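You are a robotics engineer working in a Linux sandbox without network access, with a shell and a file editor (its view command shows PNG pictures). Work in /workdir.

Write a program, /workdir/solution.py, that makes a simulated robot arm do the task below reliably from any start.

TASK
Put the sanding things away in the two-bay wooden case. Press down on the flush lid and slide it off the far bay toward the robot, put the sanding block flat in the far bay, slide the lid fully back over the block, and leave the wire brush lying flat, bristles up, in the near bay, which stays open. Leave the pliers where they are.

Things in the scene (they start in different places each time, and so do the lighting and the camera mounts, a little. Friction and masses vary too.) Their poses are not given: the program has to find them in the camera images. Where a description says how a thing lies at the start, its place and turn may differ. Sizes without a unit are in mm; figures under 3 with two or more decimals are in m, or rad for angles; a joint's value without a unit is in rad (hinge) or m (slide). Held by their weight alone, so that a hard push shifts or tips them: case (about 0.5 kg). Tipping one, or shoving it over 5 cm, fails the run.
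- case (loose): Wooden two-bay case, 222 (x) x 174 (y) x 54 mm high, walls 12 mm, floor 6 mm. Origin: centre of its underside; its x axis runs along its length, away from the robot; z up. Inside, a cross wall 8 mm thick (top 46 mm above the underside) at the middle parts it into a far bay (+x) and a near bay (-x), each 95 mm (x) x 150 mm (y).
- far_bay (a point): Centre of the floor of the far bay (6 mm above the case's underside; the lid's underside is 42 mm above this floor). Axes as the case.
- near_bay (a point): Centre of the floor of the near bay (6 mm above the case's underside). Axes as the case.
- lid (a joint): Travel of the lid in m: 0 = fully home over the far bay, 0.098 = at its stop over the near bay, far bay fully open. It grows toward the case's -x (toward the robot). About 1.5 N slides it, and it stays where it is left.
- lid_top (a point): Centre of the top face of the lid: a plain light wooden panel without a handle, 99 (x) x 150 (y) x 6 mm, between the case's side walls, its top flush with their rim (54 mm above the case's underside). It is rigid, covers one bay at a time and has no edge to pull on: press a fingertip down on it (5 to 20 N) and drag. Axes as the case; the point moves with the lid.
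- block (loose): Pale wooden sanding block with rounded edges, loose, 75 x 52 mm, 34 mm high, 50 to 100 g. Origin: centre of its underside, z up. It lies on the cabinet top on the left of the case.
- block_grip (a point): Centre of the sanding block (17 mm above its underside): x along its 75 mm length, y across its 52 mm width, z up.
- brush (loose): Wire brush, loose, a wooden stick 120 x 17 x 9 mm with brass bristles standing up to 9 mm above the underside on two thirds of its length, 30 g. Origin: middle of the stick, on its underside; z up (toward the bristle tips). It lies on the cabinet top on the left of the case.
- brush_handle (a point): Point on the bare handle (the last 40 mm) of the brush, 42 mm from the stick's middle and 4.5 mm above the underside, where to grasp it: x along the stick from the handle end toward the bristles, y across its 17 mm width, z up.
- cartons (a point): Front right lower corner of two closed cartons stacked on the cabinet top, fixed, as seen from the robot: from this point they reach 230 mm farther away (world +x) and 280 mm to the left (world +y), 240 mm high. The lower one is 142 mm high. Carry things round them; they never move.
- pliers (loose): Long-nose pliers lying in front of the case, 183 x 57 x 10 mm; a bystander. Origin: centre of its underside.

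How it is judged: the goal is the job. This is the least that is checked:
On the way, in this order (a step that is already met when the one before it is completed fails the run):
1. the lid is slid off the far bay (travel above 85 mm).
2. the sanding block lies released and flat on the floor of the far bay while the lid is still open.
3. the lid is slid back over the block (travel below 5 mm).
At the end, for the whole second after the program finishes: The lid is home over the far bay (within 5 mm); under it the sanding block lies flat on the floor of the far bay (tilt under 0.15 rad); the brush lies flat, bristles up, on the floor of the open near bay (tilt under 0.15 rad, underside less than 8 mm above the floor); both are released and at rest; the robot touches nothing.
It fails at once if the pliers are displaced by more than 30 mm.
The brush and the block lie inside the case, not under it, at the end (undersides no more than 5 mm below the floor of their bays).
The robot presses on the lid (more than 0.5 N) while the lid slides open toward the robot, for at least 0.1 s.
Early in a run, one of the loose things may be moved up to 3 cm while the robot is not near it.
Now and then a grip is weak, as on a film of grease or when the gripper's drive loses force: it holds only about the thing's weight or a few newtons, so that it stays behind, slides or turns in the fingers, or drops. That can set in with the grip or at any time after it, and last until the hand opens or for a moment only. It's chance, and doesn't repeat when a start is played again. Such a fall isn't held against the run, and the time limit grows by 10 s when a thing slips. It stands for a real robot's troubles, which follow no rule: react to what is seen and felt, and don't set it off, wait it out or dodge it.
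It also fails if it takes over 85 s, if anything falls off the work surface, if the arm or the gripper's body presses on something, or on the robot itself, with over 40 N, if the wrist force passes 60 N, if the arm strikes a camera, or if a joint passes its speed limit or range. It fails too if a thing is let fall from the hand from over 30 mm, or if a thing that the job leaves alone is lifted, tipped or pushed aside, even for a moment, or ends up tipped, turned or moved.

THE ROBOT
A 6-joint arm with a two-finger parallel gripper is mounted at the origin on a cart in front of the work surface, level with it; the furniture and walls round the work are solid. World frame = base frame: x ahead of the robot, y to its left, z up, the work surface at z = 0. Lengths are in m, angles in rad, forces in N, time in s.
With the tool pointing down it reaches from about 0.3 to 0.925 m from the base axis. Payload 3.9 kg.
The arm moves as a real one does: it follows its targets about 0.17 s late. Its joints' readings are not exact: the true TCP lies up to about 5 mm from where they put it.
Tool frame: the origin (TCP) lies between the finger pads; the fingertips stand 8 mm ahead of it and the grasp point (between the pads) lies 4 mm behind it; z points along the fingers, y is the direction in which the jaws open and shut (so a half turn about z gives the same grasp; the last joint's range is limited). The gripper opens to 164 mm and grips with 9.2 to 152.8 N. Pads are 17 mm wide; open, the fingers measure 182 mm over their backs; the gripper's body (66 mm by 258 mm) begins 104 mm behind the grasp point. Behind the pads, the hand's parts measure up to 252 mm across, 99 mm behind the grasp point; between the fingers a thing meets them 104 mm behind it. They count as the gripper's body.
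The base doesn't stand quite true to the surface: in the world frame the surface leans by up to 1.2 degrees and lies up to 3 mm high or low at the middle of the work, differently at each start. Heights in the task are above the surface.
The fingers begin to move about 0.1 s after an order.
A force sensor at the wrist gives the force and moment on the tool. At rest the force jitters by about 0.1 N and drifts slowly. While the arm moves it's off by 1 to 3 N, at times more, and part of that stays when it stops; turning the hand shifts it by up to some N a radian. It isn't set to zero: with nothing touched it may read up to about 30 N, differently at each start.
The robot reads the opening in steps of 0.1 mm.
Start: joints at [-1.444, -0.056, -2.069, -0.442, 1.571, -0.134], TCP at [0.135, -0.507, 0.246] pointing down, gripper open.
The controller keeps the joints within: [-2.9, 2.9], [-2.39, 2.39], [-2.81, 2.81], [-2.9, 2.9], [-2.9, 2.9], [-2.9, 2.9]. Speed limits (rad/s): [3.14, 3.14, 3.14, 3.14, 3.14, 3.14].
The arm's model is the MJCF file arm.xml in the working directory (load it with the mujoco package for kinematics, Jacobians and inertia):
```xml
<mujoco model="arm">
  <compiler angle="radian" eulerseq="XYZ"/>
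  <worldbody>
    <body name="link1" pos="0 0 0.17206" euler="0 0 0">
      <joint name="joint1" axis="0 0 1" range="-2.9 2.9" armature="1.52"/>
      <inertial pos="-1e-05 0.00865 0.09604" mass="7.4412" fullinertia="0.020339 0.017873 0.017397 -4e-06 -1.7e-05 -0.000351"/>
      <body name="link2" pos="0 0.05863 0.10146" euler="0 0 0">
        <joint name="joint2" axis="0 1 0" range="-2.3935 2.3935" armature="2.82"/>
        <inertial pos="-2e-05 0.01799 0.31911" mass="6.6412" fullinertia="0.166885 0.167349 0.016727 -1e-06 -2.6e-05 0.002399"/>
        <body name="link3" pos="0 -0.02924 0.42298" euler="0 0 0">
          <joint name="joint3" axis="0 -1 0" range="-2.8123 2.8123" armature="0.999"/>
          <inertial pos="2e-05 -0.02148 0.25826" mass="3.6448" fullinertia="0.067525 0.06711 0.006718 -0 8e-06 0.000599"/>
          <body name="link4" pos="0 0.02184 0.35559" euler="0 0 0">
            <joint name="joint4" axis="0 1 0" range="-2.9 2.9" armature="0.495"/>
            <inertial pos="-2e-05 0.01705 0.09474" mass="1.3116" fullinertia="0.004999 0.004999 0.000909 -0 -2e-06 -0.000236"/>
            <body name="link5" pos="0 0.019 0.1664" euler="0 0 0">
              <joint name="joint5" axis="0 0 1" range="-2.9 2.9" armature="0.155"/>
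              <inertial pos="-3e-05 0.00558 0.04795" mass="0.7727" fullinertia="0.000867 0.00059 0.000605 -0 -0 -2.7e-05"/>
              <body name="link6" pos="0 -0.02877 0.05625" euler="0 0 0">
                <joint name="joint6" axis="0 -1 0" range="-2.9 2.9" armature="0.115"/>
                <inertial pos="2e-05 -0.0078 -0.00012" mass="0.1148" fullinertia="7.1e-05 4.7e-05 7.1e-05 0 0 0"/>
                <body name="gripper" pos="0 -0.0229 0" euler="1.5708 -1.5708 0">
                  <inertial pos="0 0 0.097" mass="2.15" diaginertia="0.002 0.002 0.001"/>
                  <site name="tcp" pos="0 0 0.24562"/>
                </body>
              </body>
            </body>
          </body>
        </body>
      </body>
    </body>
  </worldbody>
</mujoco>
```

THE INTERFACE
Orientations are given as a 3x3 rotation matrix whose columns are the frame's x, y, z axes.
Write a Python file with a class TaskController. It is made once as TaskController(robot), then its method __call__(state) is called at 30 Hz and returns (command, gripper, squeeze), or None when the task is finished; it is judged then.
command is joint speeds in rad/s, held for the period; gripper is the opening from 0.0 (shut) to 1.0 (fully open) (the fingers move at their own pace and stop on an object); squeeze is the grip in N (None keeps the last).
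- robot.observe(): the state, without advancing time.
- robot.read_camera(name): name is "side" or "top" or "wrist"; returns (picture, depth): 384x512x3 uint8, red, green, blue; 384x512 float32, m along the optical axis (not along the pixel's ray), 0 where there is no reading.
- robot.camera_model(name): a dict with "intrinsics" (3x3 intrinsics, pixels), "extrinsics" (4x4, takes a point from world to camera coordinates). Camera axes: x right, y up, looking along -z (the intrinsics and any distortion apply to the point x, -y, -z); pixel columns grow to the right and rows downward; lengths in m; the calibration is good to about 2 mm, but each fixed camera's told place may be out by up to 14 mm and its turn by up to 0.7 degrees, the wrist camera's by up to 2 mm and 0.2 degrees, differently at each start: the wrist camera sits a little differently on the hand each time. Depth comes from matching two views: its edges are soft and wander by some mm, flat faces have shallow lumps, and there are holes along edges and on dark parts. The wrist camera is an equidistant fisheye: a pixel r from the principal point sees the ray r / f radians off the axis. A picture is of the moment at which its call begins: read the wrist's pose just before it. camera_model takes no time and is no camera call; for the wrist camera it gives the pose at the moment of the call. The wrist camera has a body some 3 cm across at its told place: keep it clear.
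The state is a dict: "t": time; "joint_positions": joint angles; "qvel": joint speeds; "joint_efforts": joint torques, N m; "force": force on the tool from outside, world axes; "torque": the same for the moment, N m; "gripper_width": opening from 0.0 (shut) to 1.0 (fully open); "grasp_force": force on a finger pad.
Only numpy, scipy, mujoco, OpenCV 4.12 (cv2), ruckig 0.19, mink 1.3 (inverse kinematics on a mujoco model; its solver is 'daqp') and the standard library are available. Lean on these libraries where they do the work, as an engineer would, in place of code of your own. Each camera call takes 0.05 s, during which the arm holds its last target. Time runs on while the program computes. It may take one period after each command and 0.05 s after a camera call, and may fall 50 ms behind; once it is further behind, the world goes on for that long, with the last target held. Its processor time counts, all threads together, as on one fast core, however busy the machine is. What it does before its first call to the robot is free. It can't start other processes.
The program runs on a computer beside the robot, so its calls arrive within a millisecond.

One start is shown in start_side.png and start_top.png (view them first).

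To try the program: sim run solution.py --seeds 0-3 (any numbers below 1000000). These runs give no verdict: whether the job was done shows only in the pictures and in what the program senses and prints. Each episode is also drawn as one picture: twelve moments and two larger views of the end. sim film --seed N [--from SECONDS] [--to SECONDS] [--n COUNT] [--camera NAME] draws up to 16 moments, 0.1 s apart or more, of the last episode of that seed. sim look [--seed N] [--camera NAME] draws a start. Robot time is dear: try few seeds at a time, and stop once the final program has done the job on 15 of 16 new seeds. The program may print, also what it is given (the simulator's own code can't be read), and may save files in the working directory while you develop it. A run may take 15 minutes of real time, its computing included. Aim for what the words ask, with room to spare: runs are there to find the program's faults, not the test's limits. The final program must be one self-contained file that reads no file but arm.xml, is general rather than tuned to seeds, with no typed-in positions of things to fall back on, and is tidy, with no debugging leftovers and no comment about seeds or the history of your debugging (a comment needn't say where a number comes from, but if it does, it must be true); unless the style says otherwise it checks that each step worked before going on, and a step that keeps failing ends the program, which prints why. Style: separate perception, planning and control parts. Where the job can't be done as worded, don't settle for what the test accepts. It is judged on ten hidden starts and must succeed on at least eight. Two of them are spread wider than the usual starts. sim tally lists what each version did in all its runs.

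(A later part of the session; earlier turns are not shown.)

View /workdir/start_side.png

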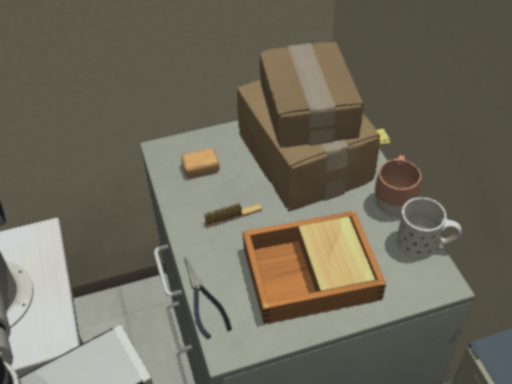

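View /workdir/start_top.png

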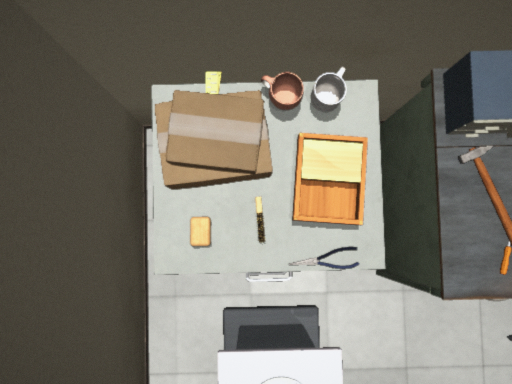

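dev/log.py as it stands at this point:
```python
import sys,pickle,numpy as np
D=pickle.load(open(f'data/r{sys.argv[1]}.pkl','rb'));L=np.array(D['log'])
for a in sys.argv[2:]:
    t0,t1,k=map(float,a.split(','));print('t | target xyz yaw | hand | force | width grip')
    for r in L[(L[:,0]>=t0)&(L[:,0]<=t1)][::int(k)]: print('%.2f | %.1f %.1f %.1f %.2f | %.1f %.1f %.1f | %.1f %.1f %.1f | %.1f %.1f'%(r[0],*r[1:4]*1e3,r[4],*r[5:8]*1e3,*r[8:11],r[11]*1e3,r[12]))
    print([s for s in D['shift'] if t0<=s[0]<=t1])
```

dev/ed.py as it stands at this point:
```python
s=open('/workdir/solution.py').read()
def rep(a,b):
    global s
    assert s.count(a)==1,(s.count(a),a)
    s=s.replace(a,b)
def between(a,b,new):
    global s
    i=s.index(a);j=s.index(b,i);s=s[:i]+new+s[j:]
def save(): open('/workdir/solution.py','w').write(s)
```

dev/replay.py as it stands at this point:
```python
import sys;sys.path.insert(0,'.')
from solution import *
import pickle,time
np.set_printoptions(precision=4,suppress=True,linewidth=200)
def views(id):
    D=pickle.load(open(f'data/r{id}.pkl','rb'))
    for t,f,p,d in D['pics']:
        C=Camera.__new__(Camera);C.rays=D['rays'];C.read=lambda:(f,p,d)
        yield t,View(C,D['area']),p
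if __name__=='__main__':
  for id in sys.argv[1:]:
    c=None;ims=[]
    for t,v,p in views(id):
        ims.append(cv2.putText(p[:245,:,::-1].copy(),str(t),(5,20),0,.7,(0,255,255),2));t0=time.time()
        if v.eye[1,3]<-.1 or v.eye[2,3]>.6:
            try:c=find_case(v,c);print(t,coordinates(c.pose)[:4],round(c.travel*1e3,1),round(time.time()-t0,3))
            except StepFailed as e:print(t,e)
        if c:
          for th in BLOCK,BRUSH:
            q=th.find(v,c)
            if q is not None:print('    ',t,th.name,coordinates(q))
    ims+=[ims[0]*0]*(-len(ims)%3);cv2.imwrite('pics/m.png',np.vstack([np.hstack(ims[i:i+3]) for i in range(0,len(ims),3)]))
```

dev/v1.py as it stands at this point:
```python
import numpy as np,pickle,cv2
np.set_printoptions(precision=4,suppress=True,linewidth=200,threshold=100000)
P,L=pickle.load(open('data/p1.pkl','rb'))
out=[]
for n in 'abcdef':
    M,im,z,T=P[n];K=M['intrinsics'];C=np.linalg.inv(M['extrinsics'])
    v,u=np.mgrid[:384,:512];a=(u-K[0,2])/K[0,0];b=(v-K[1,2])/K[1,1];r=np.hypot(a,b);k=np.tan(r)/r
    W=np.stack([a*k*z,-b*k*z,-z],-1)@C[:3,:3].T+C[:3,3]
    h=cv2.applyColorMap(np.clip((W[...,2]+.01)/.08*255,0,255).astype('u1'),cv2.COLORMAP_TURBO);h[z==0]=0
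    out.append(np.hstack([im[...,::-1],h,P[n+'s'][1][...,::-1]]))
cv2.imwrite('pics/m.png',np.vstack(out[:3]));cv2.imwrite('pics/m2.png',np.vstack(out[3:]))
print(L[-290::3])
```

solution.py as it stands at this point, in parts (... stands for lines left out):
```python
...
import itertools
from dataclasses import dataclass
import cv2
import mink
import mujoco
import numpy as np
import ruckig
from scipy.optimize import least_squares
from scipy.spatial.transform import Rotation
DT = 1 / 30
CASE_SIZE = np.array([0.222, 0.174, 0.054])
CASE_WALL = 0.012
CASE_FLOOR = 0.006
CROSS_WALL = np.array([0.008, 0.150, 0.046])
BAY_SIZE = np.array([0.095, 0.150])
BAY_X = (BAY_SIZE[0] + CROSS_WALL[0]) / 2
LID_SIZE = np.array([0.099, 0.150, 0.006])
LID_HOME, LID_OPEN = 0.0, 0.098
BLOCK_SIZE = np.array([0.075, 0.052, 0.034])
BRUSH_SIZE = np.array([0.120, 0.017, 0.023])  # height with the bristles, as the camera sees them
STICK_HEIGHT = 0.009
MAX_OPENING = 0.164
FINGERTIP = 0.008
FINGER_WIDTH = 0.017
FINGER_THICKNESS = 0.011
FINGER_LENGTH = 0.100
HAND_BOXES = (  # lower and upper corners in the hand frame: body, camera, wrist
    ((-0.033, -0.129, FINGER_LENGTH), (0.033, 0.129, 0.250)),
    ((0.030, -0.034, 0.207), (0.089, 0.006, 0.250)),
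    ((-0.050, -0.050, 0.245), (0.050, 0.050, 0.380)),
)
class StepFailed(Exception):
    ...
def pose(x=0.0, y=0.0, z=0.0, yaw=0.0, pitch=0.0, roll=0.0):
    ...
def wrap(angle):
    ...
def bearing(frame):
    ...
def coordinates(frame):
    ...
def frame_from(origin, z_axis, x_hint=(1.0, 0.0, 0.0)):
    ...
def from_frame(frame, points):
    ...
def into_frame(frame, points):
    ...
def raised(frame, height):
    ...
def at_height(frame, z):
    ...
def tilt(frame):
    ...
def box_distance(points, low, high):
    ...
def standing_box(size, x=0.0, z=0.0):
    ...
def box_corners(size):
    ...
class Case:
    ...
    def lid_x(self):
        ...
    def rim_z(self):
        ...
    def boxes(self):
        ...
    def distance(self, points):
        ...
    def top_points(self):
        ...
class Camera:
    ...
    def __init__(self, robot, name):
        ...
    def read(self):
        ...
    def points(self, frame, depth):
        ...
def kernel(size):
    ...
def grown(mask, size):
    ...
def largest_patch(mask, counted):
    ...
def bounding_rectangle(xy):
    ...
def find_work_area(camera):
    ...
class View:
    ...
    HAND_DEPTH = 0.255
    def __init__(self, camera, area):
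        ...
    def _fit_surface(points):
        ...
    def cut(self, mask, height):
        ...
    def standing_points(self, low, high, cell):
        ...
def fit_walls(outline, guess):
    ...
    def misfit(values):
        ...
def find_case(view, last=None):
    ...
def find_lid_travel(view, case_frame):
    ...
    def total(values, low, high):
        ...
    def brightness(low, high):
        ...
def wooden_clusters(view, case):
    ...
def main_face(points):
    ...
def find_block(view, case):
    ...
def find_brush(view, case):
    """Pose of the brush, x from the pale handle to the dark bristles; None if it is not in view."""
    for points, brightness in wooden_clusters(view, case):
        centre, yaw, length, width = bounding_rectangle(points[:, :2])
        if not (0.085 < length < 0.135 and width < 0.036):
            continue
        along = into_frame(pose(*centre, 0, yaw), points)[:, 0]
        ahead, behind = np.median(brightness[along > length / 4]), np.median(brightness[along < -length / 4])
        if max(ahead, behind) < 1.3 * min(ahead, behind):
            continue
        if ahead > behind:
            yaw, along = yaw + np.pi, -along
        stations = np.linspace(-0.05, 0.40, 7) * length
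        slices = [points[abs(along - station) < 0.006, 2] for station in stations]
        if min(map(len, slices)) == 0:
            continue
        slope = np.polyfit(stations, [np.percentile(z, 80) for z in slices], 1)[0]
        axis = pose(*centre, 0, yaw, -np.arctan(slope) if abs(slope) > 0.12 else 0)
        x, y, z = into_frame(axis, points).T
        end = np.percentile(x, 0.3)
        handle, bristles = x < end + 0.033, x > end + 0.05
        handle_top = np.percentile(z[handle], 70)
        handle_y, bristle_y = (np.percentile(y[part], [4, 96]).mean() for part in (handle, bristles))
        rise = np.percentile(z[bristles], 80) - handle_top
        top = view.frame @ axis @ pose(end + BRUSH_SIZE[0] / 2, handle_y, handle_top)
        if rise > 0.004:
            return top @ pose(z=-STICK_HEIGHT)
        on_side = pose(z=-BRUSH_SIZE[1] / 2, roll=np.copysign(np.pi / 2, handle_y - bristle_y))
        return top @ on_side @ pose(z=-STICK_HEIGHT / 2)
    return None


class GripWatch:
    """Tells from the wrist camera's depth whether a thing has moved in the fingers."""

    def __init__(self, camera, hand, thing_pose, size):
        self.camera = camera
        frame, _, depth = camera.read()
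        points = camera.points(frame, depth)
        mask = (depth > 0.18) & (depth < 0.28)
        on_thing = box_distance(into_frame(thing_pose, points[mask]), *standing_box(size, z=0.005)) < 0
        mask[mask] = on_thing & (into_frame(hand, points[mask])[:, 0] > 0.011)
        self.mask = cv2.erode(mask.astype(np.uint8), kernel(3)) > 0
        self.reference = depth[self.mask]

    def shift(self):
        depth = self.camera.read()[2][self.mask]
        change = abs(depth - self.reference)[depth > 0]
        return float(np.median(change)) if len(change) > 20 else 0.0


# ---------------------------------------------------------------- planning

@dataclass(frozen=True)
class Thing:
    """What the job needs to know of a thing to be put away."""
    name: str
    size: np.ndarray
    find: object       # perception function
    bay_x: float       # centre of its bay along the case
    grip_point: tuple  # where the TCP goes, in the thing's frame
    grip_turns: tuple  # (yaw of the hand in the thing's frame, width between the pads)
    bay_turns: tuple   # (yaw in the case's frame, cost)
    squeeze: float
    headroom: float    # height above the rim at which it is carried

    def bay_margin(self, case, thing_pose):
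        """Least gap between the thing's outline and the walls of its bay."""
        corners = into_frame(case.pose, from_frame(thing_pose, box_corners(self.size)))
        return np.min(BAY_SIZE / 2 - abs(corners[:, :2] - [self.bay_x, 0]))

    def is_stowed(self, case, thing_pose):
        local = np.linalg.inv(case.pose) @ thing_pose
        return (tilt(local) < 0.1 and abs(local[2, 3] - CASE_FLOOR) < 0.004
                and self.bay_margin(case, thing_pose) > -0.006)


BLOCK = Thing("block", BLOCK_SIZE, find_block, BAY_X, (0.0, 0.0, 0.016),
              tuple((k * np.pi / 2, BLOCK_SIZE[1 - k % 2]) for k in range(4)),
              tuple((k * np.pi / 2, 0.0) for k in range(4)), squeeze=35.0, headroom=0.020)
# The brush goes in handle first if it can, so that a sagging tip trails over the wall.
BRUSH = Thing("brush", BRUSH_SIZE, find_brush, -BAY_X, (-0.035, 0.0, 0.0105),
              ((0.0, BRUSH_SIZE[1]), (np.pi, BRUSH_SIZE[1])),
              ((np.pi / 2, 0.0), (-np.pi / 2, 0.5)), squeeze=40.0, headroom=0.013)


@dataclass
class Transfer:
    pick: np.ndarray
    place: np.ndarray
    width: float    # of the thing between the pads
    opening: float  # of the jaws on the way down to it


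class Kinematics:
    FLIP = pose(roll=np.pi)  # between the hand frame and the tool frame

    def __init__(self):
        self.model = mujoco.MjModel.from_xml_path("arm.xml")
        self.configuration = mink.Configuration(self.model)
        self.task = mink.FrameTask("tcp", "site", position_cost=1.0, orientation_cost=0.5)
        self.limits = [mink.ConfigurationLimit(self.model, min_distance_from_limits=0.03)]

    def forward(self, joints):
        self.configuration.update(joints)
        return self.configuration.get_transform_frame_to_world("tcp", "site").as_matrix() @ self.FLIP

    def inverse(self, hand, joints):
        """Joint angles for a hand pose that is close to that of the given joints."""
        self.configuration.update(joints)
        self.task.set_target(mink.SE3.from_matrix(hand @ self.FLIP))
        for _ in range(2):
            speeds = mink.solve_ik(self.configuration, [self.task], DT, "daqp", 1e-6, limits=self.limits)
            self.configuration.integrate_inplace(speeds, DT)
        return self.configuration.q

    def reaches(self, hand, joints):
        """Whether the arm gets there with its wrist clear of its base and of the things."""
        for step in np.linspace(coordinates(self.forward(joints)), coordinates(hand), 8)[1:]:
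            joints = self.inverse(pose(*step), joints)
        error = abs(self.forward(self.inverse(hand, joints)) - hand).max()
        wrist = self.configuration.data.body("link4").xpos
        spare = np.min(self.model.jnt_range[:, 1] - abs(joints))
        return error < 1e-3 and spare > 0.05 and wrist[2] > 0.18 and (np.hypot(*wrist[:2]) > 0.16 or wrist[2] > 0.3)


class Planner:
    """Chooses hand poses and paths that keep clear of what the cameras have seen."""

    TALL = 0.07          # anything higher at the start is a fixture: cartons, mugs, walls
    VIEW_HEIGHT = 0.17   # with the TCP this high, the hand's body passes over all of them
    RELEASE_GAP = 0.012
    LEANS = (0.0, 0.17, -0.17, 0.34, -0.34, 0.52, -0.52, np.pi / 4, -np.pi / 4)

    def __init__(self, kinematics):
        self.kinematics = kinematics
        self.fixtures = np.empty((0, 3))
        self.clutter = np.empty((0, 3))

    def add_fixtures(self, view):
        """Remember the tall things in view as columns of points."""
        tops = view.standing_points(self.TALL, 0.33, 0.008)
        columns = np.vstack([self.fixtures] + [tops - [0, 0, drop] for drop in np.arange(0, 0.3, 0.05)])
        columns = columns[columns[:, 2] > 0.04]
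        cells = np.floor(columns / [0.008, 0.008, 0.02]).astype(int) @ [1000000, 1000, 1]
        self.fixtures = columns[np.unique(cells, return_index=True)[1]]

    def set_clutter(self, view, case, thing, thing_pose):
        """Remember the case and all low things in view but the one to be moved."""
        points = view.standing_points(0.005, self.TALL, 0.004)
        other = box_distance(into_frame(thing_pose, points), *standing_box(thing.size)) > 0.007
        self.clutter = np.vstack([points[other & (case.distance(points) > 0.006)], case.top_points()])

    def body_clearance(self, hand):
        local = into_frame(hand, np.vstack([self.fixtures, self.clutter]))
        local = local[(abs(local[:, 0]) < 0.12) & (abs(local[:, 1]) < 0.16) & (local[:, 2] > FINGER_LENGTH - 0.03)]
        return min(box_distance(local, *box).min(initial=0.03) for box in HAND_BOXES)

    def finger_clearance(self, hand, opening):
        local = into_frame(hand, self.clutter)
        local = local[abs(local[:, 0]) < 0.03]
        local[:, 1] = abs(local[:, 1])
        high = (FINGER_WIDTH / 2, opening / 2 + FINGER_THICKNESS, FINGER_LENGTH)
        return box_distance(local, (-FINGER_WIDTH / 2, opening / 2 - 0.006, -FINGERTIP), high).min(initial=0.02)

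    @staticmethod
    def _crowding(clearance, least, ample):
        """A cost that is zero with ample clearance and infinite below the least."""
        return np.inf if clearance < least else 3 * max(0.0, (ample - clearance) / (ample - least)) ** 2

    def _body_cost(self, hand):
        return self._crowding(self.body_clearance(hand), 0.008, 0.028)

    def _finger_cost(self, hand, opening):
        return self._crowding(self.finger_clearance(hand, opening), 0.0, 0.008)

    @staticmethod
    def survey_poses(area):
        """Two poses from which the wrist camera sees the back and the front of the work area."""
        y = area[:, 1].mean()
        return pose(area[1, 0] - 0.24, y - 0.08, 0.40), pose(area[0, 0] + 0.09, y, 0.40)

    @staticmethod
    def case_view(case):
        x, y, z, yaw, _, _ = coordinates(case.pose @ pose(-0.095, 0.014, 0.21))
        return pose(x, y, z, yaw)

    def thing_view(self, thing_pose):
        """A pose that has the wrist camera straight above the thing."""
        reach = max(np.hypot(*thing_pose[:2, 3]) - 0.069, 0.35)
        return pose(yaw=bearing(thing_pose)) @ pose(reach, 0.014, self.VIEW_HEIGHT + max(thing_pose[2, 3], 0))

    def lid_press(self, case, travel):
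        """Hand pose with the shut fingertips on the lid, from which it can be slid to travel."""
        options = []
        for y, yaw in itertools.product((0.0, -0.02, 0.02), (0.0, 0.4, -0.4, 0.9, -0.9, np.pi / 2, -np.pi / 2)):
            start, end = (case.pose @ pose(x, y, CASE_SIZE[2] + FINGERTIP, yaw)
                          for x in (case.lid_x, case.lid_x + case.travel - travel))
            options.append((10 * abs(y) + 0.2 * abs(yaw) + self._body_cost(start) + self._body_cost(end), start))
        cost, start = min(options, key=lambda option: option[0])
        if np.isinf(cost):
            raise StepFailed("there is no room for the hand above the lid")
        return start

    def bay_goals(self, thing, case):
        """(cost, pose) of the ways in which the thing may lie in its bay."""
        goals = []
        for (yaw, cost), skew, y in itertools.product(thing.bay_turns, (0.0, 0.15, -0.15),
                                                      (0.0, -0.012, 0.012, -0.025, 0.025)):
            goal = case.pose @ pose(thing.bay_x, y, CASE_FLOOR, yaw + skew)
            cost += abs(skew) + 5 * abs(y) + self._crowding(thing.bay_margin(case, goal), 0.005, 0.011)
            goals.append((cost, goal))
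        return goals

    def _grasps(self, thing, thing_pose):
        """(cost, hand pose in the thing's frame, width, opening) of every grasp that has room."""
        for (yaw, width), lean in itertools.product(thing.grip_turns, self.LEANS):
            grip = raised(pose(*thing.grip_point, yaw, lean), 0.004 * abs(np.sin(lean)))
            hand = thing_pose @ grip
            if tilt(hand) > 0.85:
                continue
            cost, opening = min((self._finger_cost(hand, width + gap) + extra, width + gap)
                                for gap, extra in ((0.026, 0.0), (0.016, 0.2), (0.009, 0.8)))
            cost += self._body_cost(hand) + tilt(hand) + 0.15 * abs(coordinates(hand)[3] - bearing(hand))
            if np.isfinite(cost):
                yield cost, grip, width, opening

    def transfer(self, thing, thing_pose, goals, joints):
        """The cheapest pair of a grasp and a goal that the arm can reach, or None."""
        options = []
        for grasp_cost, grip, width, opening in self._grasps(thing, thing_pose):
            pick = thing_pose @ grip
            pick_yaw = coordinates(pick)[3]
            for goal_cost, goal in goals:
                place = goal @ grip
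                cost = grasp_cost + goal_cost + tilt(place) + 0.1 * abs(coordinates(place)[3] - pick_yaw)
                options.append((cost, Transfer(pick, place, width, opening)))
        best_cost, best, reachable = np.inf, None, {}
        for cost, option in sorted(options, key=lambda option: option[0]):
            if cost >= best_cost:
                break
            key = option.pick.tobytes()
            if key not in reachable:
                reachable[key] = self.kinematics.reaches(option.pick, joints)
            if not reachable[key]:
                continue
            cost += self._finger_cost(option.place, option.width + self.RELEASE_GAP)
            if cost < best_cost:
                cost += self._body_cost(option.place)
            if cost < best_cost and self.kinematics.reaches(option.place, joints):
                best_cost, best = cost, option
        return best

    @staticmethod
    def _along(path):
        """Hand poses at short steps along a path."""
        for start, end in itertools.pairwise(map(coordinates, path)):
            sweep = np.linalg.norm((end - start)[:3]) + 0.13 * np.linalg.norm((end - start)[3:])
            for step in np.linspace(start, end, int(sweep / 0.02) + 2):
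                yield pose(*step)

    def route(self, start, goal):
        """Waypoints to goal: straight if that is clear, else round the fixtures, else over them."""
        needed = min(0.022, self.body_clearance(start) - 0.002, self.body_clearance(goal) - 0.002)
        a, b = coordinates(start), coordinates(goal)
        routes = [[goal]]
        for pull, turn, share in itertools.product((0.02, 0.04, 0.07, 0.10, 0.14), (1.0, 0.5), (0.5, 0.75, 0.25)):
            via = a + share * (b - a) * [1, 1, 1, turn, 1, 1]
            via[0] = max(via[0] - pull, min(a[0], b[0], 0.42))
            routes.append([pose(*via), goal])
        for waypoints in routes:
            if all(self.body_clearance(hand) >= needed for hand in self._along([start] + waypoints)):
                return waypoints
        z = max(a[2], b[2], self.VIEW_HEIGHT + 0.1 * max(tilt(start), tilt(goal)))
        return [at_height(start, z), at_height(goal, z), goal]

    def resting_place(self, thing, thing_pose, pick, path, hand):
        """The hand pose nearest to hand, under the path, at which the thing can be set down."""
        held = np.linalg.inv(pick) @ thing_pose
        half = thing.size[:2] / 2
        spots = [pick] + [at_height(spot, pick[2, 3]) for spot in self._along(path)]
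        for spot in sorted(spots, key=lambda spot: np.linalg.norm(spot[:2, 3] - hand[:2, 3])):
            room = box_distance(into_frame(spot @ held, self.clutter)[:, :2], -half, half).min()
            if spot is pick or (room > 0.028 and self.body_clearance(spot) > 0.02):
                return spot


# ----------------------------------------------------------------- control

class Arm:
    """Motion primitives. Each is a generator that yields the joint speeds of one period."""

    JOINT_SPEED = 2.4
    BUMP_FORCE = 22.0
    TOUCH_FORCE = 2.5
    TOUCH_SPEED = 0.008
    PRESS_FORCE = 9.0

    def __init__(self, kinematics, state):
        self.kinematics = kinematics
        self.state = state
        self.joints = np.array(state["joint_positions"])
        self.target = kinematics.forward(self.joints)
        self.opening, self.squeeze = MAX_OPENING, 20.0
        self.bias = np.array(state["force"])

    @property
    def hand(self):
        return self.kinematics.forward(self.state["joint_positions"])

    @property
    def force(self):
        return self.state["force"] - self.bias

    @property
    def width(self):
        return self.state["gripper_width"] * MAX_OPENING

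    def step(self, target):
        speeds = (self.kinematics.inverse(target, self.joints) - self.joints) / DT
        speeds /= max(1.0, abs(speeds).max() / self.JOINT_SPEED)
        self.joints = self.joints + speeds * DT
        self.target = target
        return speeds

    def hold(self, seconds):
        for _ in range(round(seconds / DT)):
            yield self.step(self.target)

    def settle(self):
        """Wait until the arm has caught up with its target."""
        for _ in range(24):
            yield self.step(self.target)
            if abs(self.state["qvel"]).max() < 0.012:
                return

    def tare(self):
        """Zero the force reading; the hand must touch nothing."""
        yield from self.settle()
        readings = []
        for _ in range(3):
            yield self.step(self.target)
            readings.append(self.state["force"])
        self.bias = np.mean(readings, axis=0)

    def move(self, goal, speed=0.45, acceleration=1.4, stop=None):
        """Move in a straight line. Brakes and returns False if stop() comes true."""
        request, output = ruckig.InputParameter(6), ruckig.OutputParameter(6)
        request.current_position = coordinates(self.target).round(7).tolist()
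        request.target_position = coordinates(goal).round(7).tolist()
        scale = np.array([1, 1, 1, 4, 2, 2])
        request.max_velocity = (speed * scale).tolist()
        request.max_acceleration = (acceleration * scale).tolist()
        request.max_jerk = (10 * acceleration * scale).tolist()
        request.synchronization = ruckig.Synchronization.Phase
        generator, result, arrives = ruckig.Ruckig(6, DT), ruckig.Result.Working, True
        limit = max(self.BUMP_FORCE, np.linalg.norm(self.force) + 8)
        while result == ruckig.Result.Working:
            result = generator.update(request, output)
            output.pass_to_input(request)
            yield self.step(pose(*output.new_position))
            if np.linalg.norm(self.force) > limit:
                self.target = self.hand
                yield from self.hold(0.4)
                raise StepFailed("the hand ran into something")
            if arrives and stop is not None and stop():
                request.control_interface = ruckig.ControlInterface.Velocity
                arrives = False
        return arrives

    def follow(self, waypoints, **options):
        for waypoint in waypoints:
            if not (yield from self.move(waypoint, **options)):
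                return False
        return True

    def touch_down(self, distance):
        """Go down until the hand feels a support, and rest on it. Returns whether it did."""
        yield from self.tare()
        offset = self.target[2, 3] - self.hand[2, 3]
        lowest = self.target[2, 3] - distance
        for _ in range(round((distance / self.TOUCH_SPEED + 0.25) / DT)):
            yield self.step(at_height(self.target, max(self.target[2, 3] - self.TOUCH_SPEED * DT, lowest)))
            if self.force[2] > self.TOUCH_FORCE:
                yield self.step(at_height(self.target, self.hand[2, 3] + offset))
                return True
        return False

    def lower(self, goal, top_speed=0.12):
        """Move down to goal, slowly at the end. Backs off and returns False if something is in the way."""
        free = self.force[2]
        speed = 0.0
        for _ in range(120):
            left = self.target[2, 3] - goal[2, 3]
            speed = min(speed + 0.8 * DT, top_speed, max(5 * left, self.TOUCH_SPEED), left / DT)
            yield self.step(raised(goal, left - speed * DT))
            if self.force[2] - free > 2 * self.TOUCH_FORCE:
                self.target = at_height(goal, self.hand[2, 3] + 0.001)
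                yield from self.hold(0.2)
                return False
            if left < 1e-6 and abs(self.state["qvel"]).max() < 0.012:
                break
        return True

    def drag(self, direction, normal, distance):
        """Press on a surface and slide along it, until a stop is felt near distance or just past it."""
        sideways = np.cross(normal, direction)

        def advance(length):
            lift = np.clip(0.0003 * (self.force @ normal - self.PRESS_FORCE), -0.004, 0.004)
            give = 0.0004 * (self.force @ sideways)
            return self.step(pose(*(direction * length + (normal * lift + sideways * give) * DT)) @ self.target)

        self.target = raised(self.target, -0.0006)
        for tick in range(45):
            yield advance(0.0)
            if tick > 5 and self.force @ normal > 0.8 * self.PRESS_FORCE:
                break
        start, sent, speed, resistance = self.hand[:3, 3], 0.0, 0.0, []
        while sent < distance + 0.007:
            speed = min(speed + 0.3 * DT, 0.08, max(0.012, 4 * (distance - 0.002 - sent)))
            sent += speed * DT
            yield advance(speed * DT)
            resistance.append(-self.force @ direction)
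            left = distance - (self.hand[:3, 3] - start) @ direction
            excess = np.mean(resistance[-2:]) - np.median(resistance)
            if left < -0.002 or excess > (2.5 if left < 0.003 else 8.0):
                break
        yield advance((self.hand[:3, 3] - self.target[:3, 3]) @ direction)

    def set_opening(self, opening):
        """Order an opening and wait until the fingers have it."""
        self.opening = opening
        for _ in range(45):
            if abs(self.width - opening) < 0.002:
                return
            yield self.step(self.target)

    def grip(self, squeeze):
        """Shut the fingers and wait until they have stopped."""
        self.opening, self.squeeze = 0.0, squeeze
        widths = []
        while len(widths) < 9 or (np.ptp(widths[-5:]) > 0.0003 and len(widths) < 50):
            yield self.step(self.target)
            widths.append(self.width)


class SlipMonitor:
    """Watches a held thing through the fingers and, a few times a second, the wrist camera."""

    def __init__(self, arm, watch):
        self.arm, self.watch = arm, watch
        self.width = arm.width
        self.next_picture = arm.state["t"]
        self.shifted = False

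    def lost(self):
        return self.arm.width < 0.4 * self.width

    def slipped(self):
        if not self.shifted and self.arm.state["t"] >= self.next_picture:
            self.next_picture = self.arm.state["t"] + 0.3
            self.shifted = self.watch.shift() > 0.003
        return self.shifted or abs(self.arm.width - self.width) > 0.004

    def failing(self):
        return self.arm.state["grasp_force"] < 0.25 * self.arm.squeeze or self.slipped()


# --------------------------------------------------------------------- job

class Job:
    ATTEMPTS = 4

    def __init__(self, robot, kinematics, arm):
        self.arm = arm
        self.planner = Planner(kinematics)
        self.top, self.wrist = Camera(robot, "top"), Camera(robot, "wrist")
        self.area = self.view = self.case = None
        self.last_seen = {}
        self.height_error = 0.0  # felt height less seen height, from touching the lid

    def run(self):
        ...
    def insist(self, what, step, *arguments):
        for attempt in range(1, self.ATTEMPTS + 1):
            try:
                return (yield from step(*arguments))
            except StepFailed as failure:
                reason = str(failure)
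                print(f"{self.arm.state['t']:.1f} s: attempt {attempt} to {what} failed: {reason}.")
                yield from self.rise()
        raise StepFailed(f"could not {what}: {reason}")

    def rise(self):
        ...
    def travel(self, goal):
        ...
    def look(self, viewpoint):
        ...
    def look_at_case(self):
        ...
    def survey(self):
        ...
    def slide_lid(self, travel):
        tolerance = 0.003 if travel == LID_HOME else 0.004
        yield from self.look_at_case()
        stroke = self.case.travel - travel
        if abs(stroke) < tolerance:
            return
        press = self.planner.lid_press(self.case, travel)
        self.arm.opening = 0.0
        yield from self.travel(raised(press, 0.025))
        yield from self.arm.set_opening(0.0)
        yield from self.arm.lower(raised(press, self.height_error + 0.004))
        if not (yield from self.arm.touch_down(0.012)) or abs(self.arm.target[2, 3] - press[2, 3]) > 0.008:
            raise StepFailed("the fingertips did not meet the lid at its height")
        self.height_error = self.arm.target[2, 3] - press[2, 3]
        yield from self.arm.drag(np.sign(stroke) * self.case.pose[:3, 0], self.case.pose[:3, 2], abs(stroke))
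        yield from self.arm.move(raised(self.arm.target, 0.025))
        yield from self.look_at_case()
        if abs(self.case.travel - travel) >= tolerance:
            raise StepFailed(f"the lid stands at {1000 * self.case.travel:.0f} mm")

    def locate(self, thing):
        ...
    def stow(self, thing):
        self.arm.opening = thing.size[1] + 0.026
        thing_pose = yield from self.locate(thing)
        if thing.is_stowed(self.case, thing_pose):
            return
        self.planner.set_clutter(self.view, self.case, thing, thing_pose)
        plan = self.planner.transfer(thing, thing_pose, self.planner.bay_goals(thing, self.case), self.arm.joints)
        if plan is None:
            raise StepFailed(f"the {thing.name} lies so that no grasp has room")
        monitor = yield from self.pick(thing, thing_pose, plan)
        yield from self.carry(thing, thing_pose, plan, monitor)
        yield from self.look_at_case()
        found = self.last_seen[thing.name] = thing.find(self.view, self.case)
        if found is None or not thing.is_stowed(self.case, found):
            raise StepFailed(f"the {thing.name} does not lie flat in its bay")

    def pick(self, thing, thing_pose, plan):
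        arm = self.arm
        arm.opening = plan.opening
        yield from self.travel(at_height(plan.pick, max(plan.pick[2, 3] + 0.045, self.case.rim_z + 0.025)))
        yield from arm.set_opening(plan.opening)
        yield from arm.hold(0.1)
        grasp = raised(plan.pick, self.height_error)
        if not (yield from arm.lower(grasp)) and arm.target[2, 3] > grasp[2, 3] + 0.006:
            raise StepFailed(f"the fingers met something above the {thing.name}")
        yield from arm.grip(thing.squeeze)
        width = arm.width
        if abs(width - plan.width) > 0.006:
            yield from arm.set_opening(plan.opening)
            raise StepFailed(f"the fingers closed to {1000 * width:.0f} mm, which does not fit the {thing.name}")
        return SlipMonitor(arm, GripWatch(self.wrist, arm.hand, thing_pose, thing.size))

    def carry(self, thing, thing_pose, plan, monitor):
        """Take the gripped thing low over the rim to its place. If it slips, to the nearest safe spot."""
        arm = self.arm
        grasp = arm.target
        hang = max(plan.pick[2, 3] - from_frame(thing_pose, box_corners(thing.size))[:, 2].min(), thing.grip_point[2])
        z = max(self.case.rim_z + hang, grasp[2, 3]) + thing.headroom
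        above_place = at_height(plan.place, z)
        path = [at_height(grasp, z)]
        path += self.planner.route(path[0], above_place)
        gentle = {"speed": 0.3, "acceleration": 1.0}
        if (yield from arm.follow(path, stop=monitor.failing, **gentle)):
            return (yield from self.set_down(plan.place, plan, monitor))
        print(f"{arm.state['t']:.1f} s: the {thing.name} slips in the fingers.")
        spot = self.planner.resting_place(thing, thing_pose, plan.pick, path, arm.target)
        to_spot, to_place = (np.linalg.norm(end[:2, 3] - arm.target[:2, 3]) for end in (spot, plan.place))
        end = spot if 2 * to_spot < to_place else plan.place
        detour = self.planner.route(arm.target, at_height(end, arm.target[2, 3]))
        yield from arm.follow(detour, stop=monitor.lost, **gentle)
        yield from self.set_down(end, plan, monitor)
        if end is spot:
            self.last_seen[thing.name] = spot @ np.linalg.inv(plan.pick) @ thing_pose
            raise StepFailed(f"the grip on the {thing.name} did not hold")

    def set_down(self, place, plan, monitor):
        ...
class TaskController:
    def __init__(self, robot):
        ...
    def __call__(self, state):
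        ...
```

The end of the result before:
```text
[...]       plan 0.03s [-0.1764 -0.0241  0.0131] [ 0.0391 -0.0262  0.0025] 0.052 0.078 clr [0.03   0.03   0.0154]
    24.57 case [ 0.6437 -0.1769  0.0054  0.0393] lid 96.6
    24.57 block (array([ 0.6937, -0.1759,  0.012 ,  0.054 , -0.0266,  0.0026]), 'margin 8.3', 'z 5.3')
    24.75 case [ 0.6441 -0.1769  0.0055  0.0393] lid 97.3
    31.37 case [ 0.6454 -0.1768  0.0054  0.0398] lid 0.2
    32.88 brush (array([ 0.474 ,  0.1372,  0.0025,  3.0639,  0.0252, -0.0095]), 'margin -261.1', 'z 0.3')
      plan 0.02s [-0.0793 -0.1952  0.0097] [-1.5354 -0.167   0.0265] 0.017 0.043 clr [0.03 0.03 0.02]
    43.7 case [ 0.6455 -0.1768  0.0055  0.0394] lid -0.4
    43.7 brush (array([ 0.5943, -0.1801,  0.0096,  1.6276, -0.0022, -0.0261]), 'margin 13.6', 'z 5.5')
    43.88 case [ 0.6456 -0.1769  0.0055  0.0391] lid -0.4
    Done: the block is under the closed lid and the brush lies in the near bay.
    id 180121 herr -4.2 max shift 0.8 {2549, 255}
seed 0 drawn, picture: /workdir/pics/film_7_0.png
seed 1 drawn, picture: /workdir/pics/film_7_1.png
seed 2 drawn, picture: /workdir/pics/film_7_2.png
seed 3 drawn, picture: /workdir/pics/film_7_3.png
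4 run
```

```bash
cd /workdir; sim tally; python dev/log.py 180219 16.3,19.3,2; sim film --seed 2 --from 17.2 --to 19.2 --n 12
```

```text
version 1, dev/probe0.py: 1 runs, on seeds 11; peak wrist force 0 N, highest fall 0 mm, largest shift of a thing to be left alone 0 mm
version 2, dev/probe1.py: 1 runs, on seeds 11; peak wrist force 11 N, highest fall 0 mm, largest shift of a thing to be left alone 0 mm
version 3, dev/traced.py: 1 runs, on seeds 11; peak wrist force 44 N, highest fall 0 mm, largest shift of a thing to be left alone 0 mm
version 4, dev/traced.py: 4 runs, on seeds 0-3; peak wrist force 58 N, highest fall 125 mm, largest shift of a thing to be left alone 0 mm
The program as it stands hasn't run.
t | target xyz yaw | hand | force | width grip
16.38 | 488.7 165.8 18.6 -0.46 | 489.3 165.9 18.6 | 0.1 -0.2 0.0 | 51.0 34.7
16.49 | 488.7 165.8 22.0 -0.46 | 489.3 165.9 18.6 | -0.1 -0.1 0.2 | 51.0 34.7
16.56 | 488.7 165.8 29.8 -0.46 | 489.2 165.9 18.8 | 0.2 -0.4 -1.6 | 51.0 34.7
16.62 | 488.7 165.8 41.9 -0.46 | 488.8 165.8 20.3 | -0.2 0.5 -2.8 | 51.0 34.7
16.69 | 488.7 165.8 56.9 -0.46 | 488.3 165.6 25.1 | -0.7 0.4 -3.4 | 51.0 34.7
16.81 | 488.7 165.8 71.7 -0.46 | 488.1 165.6 39.8 | 0.0 -0.7 -0.7 | 51.0 34.7
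16.88 | 488.7 165.8 83.6 -0.46 | 488.0 165.5 48.8 | -0.8 -1.2 -1.5 | 51.0 34.7
16.94 | 488.7 165.8 91.1 -0.46 | 488.0 165.6 60.1 | -0.3 -0.5 -0.2 | 51.0 34.7
17.01 | 488.7 165.8 94.2 -0.46 | 488.3 165.6 72.1 | 1.8 -0.5 -0.1 | 51.0 34.7
17.12 | 488.7 165.8 94.6 -0.46 | 488.7 165.7 86.9 | -0.4 1.0 0.1 | 51.0 34.7
17.19 | 488.7 165.8 95.1 -0.46 | 488.5 165.7 90.8 | -0.8 -0.6 0.0 | 51.0 34.7
17.26 | 488.7 165.8 98.5 -0.46 | 488.5 165.7 92.8 | 0.1 0.3 -0.5 | 51.0 34.7
17.32 | 488.7 165.8 106.3 -0.46 | 488.4 165.7 94.1 | 0.2 0.5 -1.5 | 51.0 34.7
17.44 | 488.7 165.8 118.5 -0.46 | 488.6 165.7 98.7 | 0.0 0.1 -2.6 | 51.0 34.7
17.51 | 488.7 165.8 134.5 -0.46 | 488.6 165.7 103.0 | 0.1 -0.3 -4.0 | 51.0 34.7
17.57 | 488.7 165.8 151.7 -0.46 | 488.5 165.7 111.0 | 1.2 0.6 -3.4 | 51.0 34.7
17.64 | 488.7 165.8 167.0 -0.46 | 488.7 165.7 123.1 | -1.0 -0.7 -1.3 | 51.0 34.7
17.76 | 488.7 165.8 178.3 -0.46 | 489.8 166.0 147.7 | -0.6 -1.3 -1.7 | 51.0 34.7
17.82 | 488.7 165.8 185.1 -0.46 | 489.5 165.9 158.4 | 0.7 0.4 -0.7 | 51.0 34.7
17.89 | 488.7 165.8 187.7 -0.46 | 489.3 165.9 168.8 | -0.5 -1.0 -0.2 | 51.0 34.7
17.96 | 488.7 165.8 187.9 -0.46 | 489.4 165.9 177.7 | -0.4 -0.4 0.3 | 51.0 34.7
18.07 | 489.0 165.3 187.9 -0.46 | 489.3 165.9 185.8 | 0.0 0.2 0.7 | 51.0 34.7
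18.14 | 491.1 161.9 187.9 -0.46 | 489.1 165.8 187.2 | 0.2 0.3 -0.7 | 51.0 34.7
18.21 | 495.9 154.1 187.9 -0.45 | 489.1 165.6 187.7 | -0.2 0.8 -1.0 | 51.0 34.7
18.27 | 503.5 141.9 187.9 -0.44 | 490.3 163.6 188.1 | -0.4 2.1 -0.2 | 51.0 34.7
18.39 | 513.8 125.3 187.9 -0.43 | 495.9 154.5 188.5 | -0.3 -0.7 -1.4 | 51.0 34.7
18.46 | 525.9 105.8 187.9 -0.41 | 500.4 147.5 188.5 | -1.2 3.7 -0.4 | 51.0 34.7
18.52 | 538.3 85.8 187.9 -0.39 | 507.8 136.0 188.6 | -0.4 4.7 -4.2 | 51.0 34.7
18.59 | 550.7 65.8 187.9 -0.37 | 517.7 120.4 188.6 | -1.3 1.6 -2.7 | 51.0 34.7
18.71 | 563.1 45.8 187.9 -0.35 | 535.9 91.1 188.8 | 0.6 -0.5 -0.0 | 51.0 34.7
18.77 | 575.5 25.8 187.9 -0.33 | 544.3 77.3 188.6 | 1.0 4.3 -0.8 | 51.0 34.7
18.84 | 552.9 62.8 186.9 -0.36 | 552.9 62.8 186.9 | -51.7 16.2 12.3 | 51.8 36.0
18.91 | 552.9 62.8 186.9 -0.36 | 557.9 49.9 180.5 | -57.7 12.8 -2.3 | 54.8 37.7
18.98 | 552.9 62.8 186.9 -0.36 | 558.2 45.7 179.6 | -20.9 -4.6 -11.0 | 55.3 33.0
19.04 | 552.9 62.8 186.9 -0.36 | 558.1 51.7 184.8 | -2.9 1.8 -1.2 | 55.3 31.9
19.11 | 552.9 62.8 186.9 -0.36 | 557.3 57.5 187.8 | 0.9 1.1 1.1 | 55.3 31.8
19.18 | 552.9 62.8 186.9 -0.36 | 555.8 60.2 188.2 | -0.5 0.9 -0.9 | 55.3 31.8
19.24 | 552.8 62.8 186.9 -0.36 | 554.8 61.4 188.1 | -0.4 -0.3 -0.6 | 55.3 31.8
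[(16.38, 0.7, 2309), (16.69, 0.7, 2309), (17.01, 0.7, 2309), (17.32, 0.7, 2309), (17.64, 0.7, 2309), (17.96, 0.7, 2309), (18.27, 0.7, 2309), (18.59, 0.7, 2309)]
picture: /workdir/pics/part_0_2.png
```

```bash
cd /workdir/dev; python - <<'E'
from ed import *
between('    def route(','    def resting_place','''    def route(self, start, goal, load=None):
        """Waypoints of the shortest clear way to goal, straight or round one corner.

        load is the corners of a held thing in the hand frame.
        """
        outline = np.vstack([(-0.01, -0.065, -FINGERTIP), (0.01, 0.065, FINGER_LENGTH), *([] if load is None else load)])
        low, high = outline.min(axis=0), outline.max(axis=0)

        def clearance(hand):
            near = self.fixtures[(abs(self.fixtures[:, :2] - hand[:2, 3]) < 0.14).all(axis=1)]
            return box_distance(into_frame(hand, near), low, high).min(initial=self.body_clearance(hand))

        def is_clear(a, b):
            hands = list(self._along([a, b]))
            return all(clearance(hand) >= needed for first in (2, 0, 1, 3) for hand in hands[first::4])

        needed = min(0.022, clearance(start) - 0.003, clearance(goal) - 0.003)
        if is_clear(start, goal):
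            return [goal]
        a, b = coordinates(start), coordinates(goal)
        corners = []
        for xy in itertools.product(np.arange(self.NEAREST_CORNER, max(a[0], b[0]), 0.035),
                                    np.arange(min(a[1], b[1]) - 0.04, max(a[1], b[1]), 0.04)):
            first, second = np.linalg.norm(xy - a[:2]), np.linalg.norm(xy - b[:2])
            share = first / (first + second)
            for turn in (share, share / 2, 0.0, 1.0):
                rest = a[2:] + (b - a)[2:] * [share, turn, share, share]
                corners.append((first + second + 0.03 * abs(turn - share), pose(*xy, *rest)))
        for _, corner in sorted(corners, key=lambda option: option[0]):
            if clearance(corner) >= needed and is_clear(corner, goal) and is_clear(start, corner):
                return [corner, goal]
        raise StepFailed("there is no clear way for the hand")

    def carry_path(self, thing, thing_pose, plan, case):
        """Hand poses from above the pick to above the place, with the thing just clear of the rim."""
        hang = max(hand[2, 3] - from_frame(hand, plan.load)[:, 2].min() for hand in (plan.pick, plan.place))
        z = max(case.rim_z + hang, plan.pick[2, 3]) + thing.headroom
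        start = at_height(plan.pick, z)
        return [start] + self.route(start, at_height(plan.place, z), plan.load)

''')
rep('def carry_path(self, thing, thing_pose, plan, case)','def carry_path(self, thing, plan, case)')
rep('''    RELEASE_GAP = 0.012
''','''    NEAREST_CORNER = 0.41  # detours stay this far ahead of the base, where the arm can still turn freely
    RELEASE_GAP = 0.012
''')
rep('''    opening: float  # of the jaws on the way down to it
''','''    opening: float  # of the jaws on the way down to it
    load: np.ndarray  # corners of the thing in the hand frame
''')
rep('''            pick_yaw = coordinates(pick)[3]
''','''            pick_yaw, load = coordinates(pick)[3], into_frame(grip, box_corners(thing.size))
''')
rep('Transfer(pick, place, width, opening)','Transfer(pick, place, width, opening, load)')
rep('''        monitor = yield from self.pick(thing, thing_pose, plan)
        yield from self.carry(thing, thing_pose, plan, monitor)
''','''        path = [raised(hand, self.height_error) for hand in self.planner.carry_path(thing, plan, self.case)]
        yield from self.pick(thing, thing_pose, plan)
        yield from self.carry(thing, thing_pose, plan, path)
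''')
rep('        return SlipMonitor(arm,','        self.held = SlipMonitor(arm,')
between('    def carry(self','class TaskController','''    def carry(self, thing, thing_pose, plan, path):
        """Take the gripped thing along the path to its place or, in case of trouble, to the nearest safe spot."""
        arm = self.arm
        try:
            if not (yield from arm.follow(path, stop=self.held.failing, **self.GENTLY)):
                raise StepFailed(f"the grip on the {thing.name} does not hold")
        except StepFailed as trouble:
            spot = self.planner.resting_place(thing, thing_pose, plan.pick, path, arm.target)
            to_spot, to_place = (np.linalg.norm(end[:2, 3] - arm.target[:2, 3]) for end in (spot, plan.place))
            if 2 * to_spot < to_place:
                self.last_seen[thing.name] = spot @ np.linalg.inv(plan.pick) @ thing_pose
                yield from self.set_down(spot, plan)
                raise
            print(f"{arm.state['t']:.1f} s: close to the goal, {trouble}.")
        yield from self.set_down(plan.place, plan)

    def set_down(self, place, plan):
        """Bring the held thing over place, lower it until it is felt to stand, let go of it and rise."""
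        arm, held = self.arm, self.held
        above = at_height(place, arm.target[2, 3])
        if not held.lost() and abs(above - arm.target).max() > 0.001:
            yield from arm.follow(self.planner.route(arm.target, above, plan.load), stop=held.lost, **self.GENTLY)
        if not held.lost():
            yield from arm.hold(0.1)
            z = min(place[2, 3] + self.height_error + 0.003, arm.target[2, 3])
            yield from arm.lower(at_height(place, z), 0.04 if held.slipped() else 0.12)
            if not (yield from arm.touch_down(0.009)) and not held.lost():
                print(f"{arm.state['t']:.1f} s: no support was felt where one was seen.")
        yield from arm.set_opening(max(plan.width, arm.width) + Planner.RELEASE_GAP)
        self.held = None
        yield from self.rise()


''')
rep('''    ATTEMPTS = 4
''','''    ATTEMPTS = 4
    GENTLY = {"speed": 0.3, "acceleration": 1.0}
''')
rep('''        self.last_seen = {}
''','''        self.last_seen = {}
        self.held = None  # the monitor of the thing in the fingers
''')
rep('''failed: {reason}.")
''','''failed: {reason}.")
                if self.held is not None and not self.held.lost():
                    break  # to start again would mean to drop the thing
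                self.held = None
''')
rep('if left < -0.002 or','if left < -0.001 or')
rep('self.height_error + 0.004))','self.height_error + 0.005))')
rep('touch_down(0.012)) or abs(self.arm.target[2, 3] - press[2, 3]) > 0.008','touch_down(0.016)) or abs(self.arm.target[2, 3] - press[2, 3]) > 0.011')
save()
E
cd ..; cat >> dev/hooks.py <<'E'
_td=Arm.touch_down
def _td2(s,d):
    z=s.target[2,3];r=yield from _td(s,d);print('  touch',_t(),r,'after %.1f of %.0f'%(1e3*(z-s.target[2,3]),d*1e3));return r
Arm.touch_down=_td2
_lo=Arm.lower
def _lo2(s,g,*a):
    r=yield from _lo(s,g,*a)
    if not r: print('  lower stopped',_t(),'%.1f above'%(1e3*(s.target[2,3]-g[2,3])))
    return r
Arm.lower=_lo2
E
cat > dev/stress.py <<'E'
from replay import *
V=list(views('180219'));K=Kinematics();pl=Planner(K)
for _,v,_ in V[:2]: pl.add_fixtures(v)
F=pl.fixtures;print(len(F))
im=np.zeros((800,1300,3),'u1')
for p in F[np.argsort(F[:,2])]: cv2.circle(im,(int(600-p[1]*1000),int(1000-p[0]*1000)),3,cv2.applyColorMap(np.uint8([[p[2]/.34*255]]),cv2.COLORMAP_TURBO)[0,0].tolist(),-1)
rng=np.random.default_rng(1);U=rng.uniform;T=[];bad=0
j0=np.array([-1.444, -0.056, -2.069, -0.442, 1.571, -0.134])
for i in range(300):
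    th=(BLOCK,BRUSH)[i%2]
    c=Case(pose(U(.57,.67),U(-.2,-.115),.004,U(-.35,.35)),.098*(th is BLOCK))
    p=pose(U(.41,.53 if th is BLOCK else .49),U(0,.29),.004,U(-.9,.9)+np.pi*(i%2))
    low=F[F[:,2]<.15]*[1,1,0]+[0,0,.01]
    if c.distance(low).min()<.02 or box_distance(into_frame(p,np.vstack([low,c.top_points()*[1,1,.2]])),*standing_box(th.size)).min()<.025: continue
    pl.clutter=c.top_points();j=j0;vw=pl.thing_view(p)
    for h in pl._along([K.forward(j0),pose(.45,0,.4),vw]): j=K.inverse(h,j)
    t=time.time();st='lid'
    try:
        for a,b in((0,.098),(.098,0)):
            pr=pl.lid_press(Case(c.pose,a),b);pl.route(pl.case_view(c),raised(pr,.025))
        st='view';pl.route(pl.case_view(c),vw);t=time.time()
        st='plan';x=pl.transfer(th,p,pl.bay_goals(th,c),j)
        if x is None: raise StepFailed('none')
        st='approach';pl.route(vw,at_height(x.pick,.083))
        st='carry';path=pl.carry_path(th,x,c);T.append(time.time()-t)
        st='leave';pl.route(at_height(x.place,.113),pl.case_view(c))
        st='ik'
        for h in pl._along([vw,path[0],x.pick]+path+[x.place,path[-1],pl.case_view(c)]):
            j=K.inverse(h,j)
            if abs(K.forward(j)-h).max()>.002: raise StepFailed(str(j))
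        if i<90: cv2.polylines(im,[np.int32([(600-h[1,3]*1000,1000-h[0,3]*1000) for h in path])],False,(255,255,255) if i%2 else (0,255,255))
    except StepFailed as e: bad+=1;print(th.name,st,e,coordinates(c.pose)[[0,1,3]],coordinates(p)[[0,1,3]])
print(len(T),bad,np.percentile(T,[50,90,100]));cv2.imwrite('pics/m.png',im)
E
OMP_NUM_THREADS=1 python dev/stress.py
```

View /workdir/pics/m.png

```text
6141
brush ik [-0.0582  0.2119 -2.4077 -1.0489  1.5663 -2.87  ] [ 0.5891 -0.1931  0.2487] [0.4789 0.2542 3.091 ]
brush plan none [ 0.5916 -0.1648 -0.0257] [0.4808 0.0918 2.2802]
brush plan none [ 0.5832 -0.1671 -0.1126] [0.48   0.1214 2.3893]
brush plan none [ 0.6332 -0.1476 -0.3275] [ 0.4746  0.2282 -2.394 ]
block ik [-0.2905  0.527  -2.7823 -2.0397  1.9987 -0.9246] [ 0.5784 -0.1734 -0.1714] [ 0.4995  0.1041 -0.7431]
brush plan none [ 0.6386 -0.1626 -0.0044] [ 0.4886  0.1204 -2.2529]
192 6 [0.1096 0.2377 0.3973]
```

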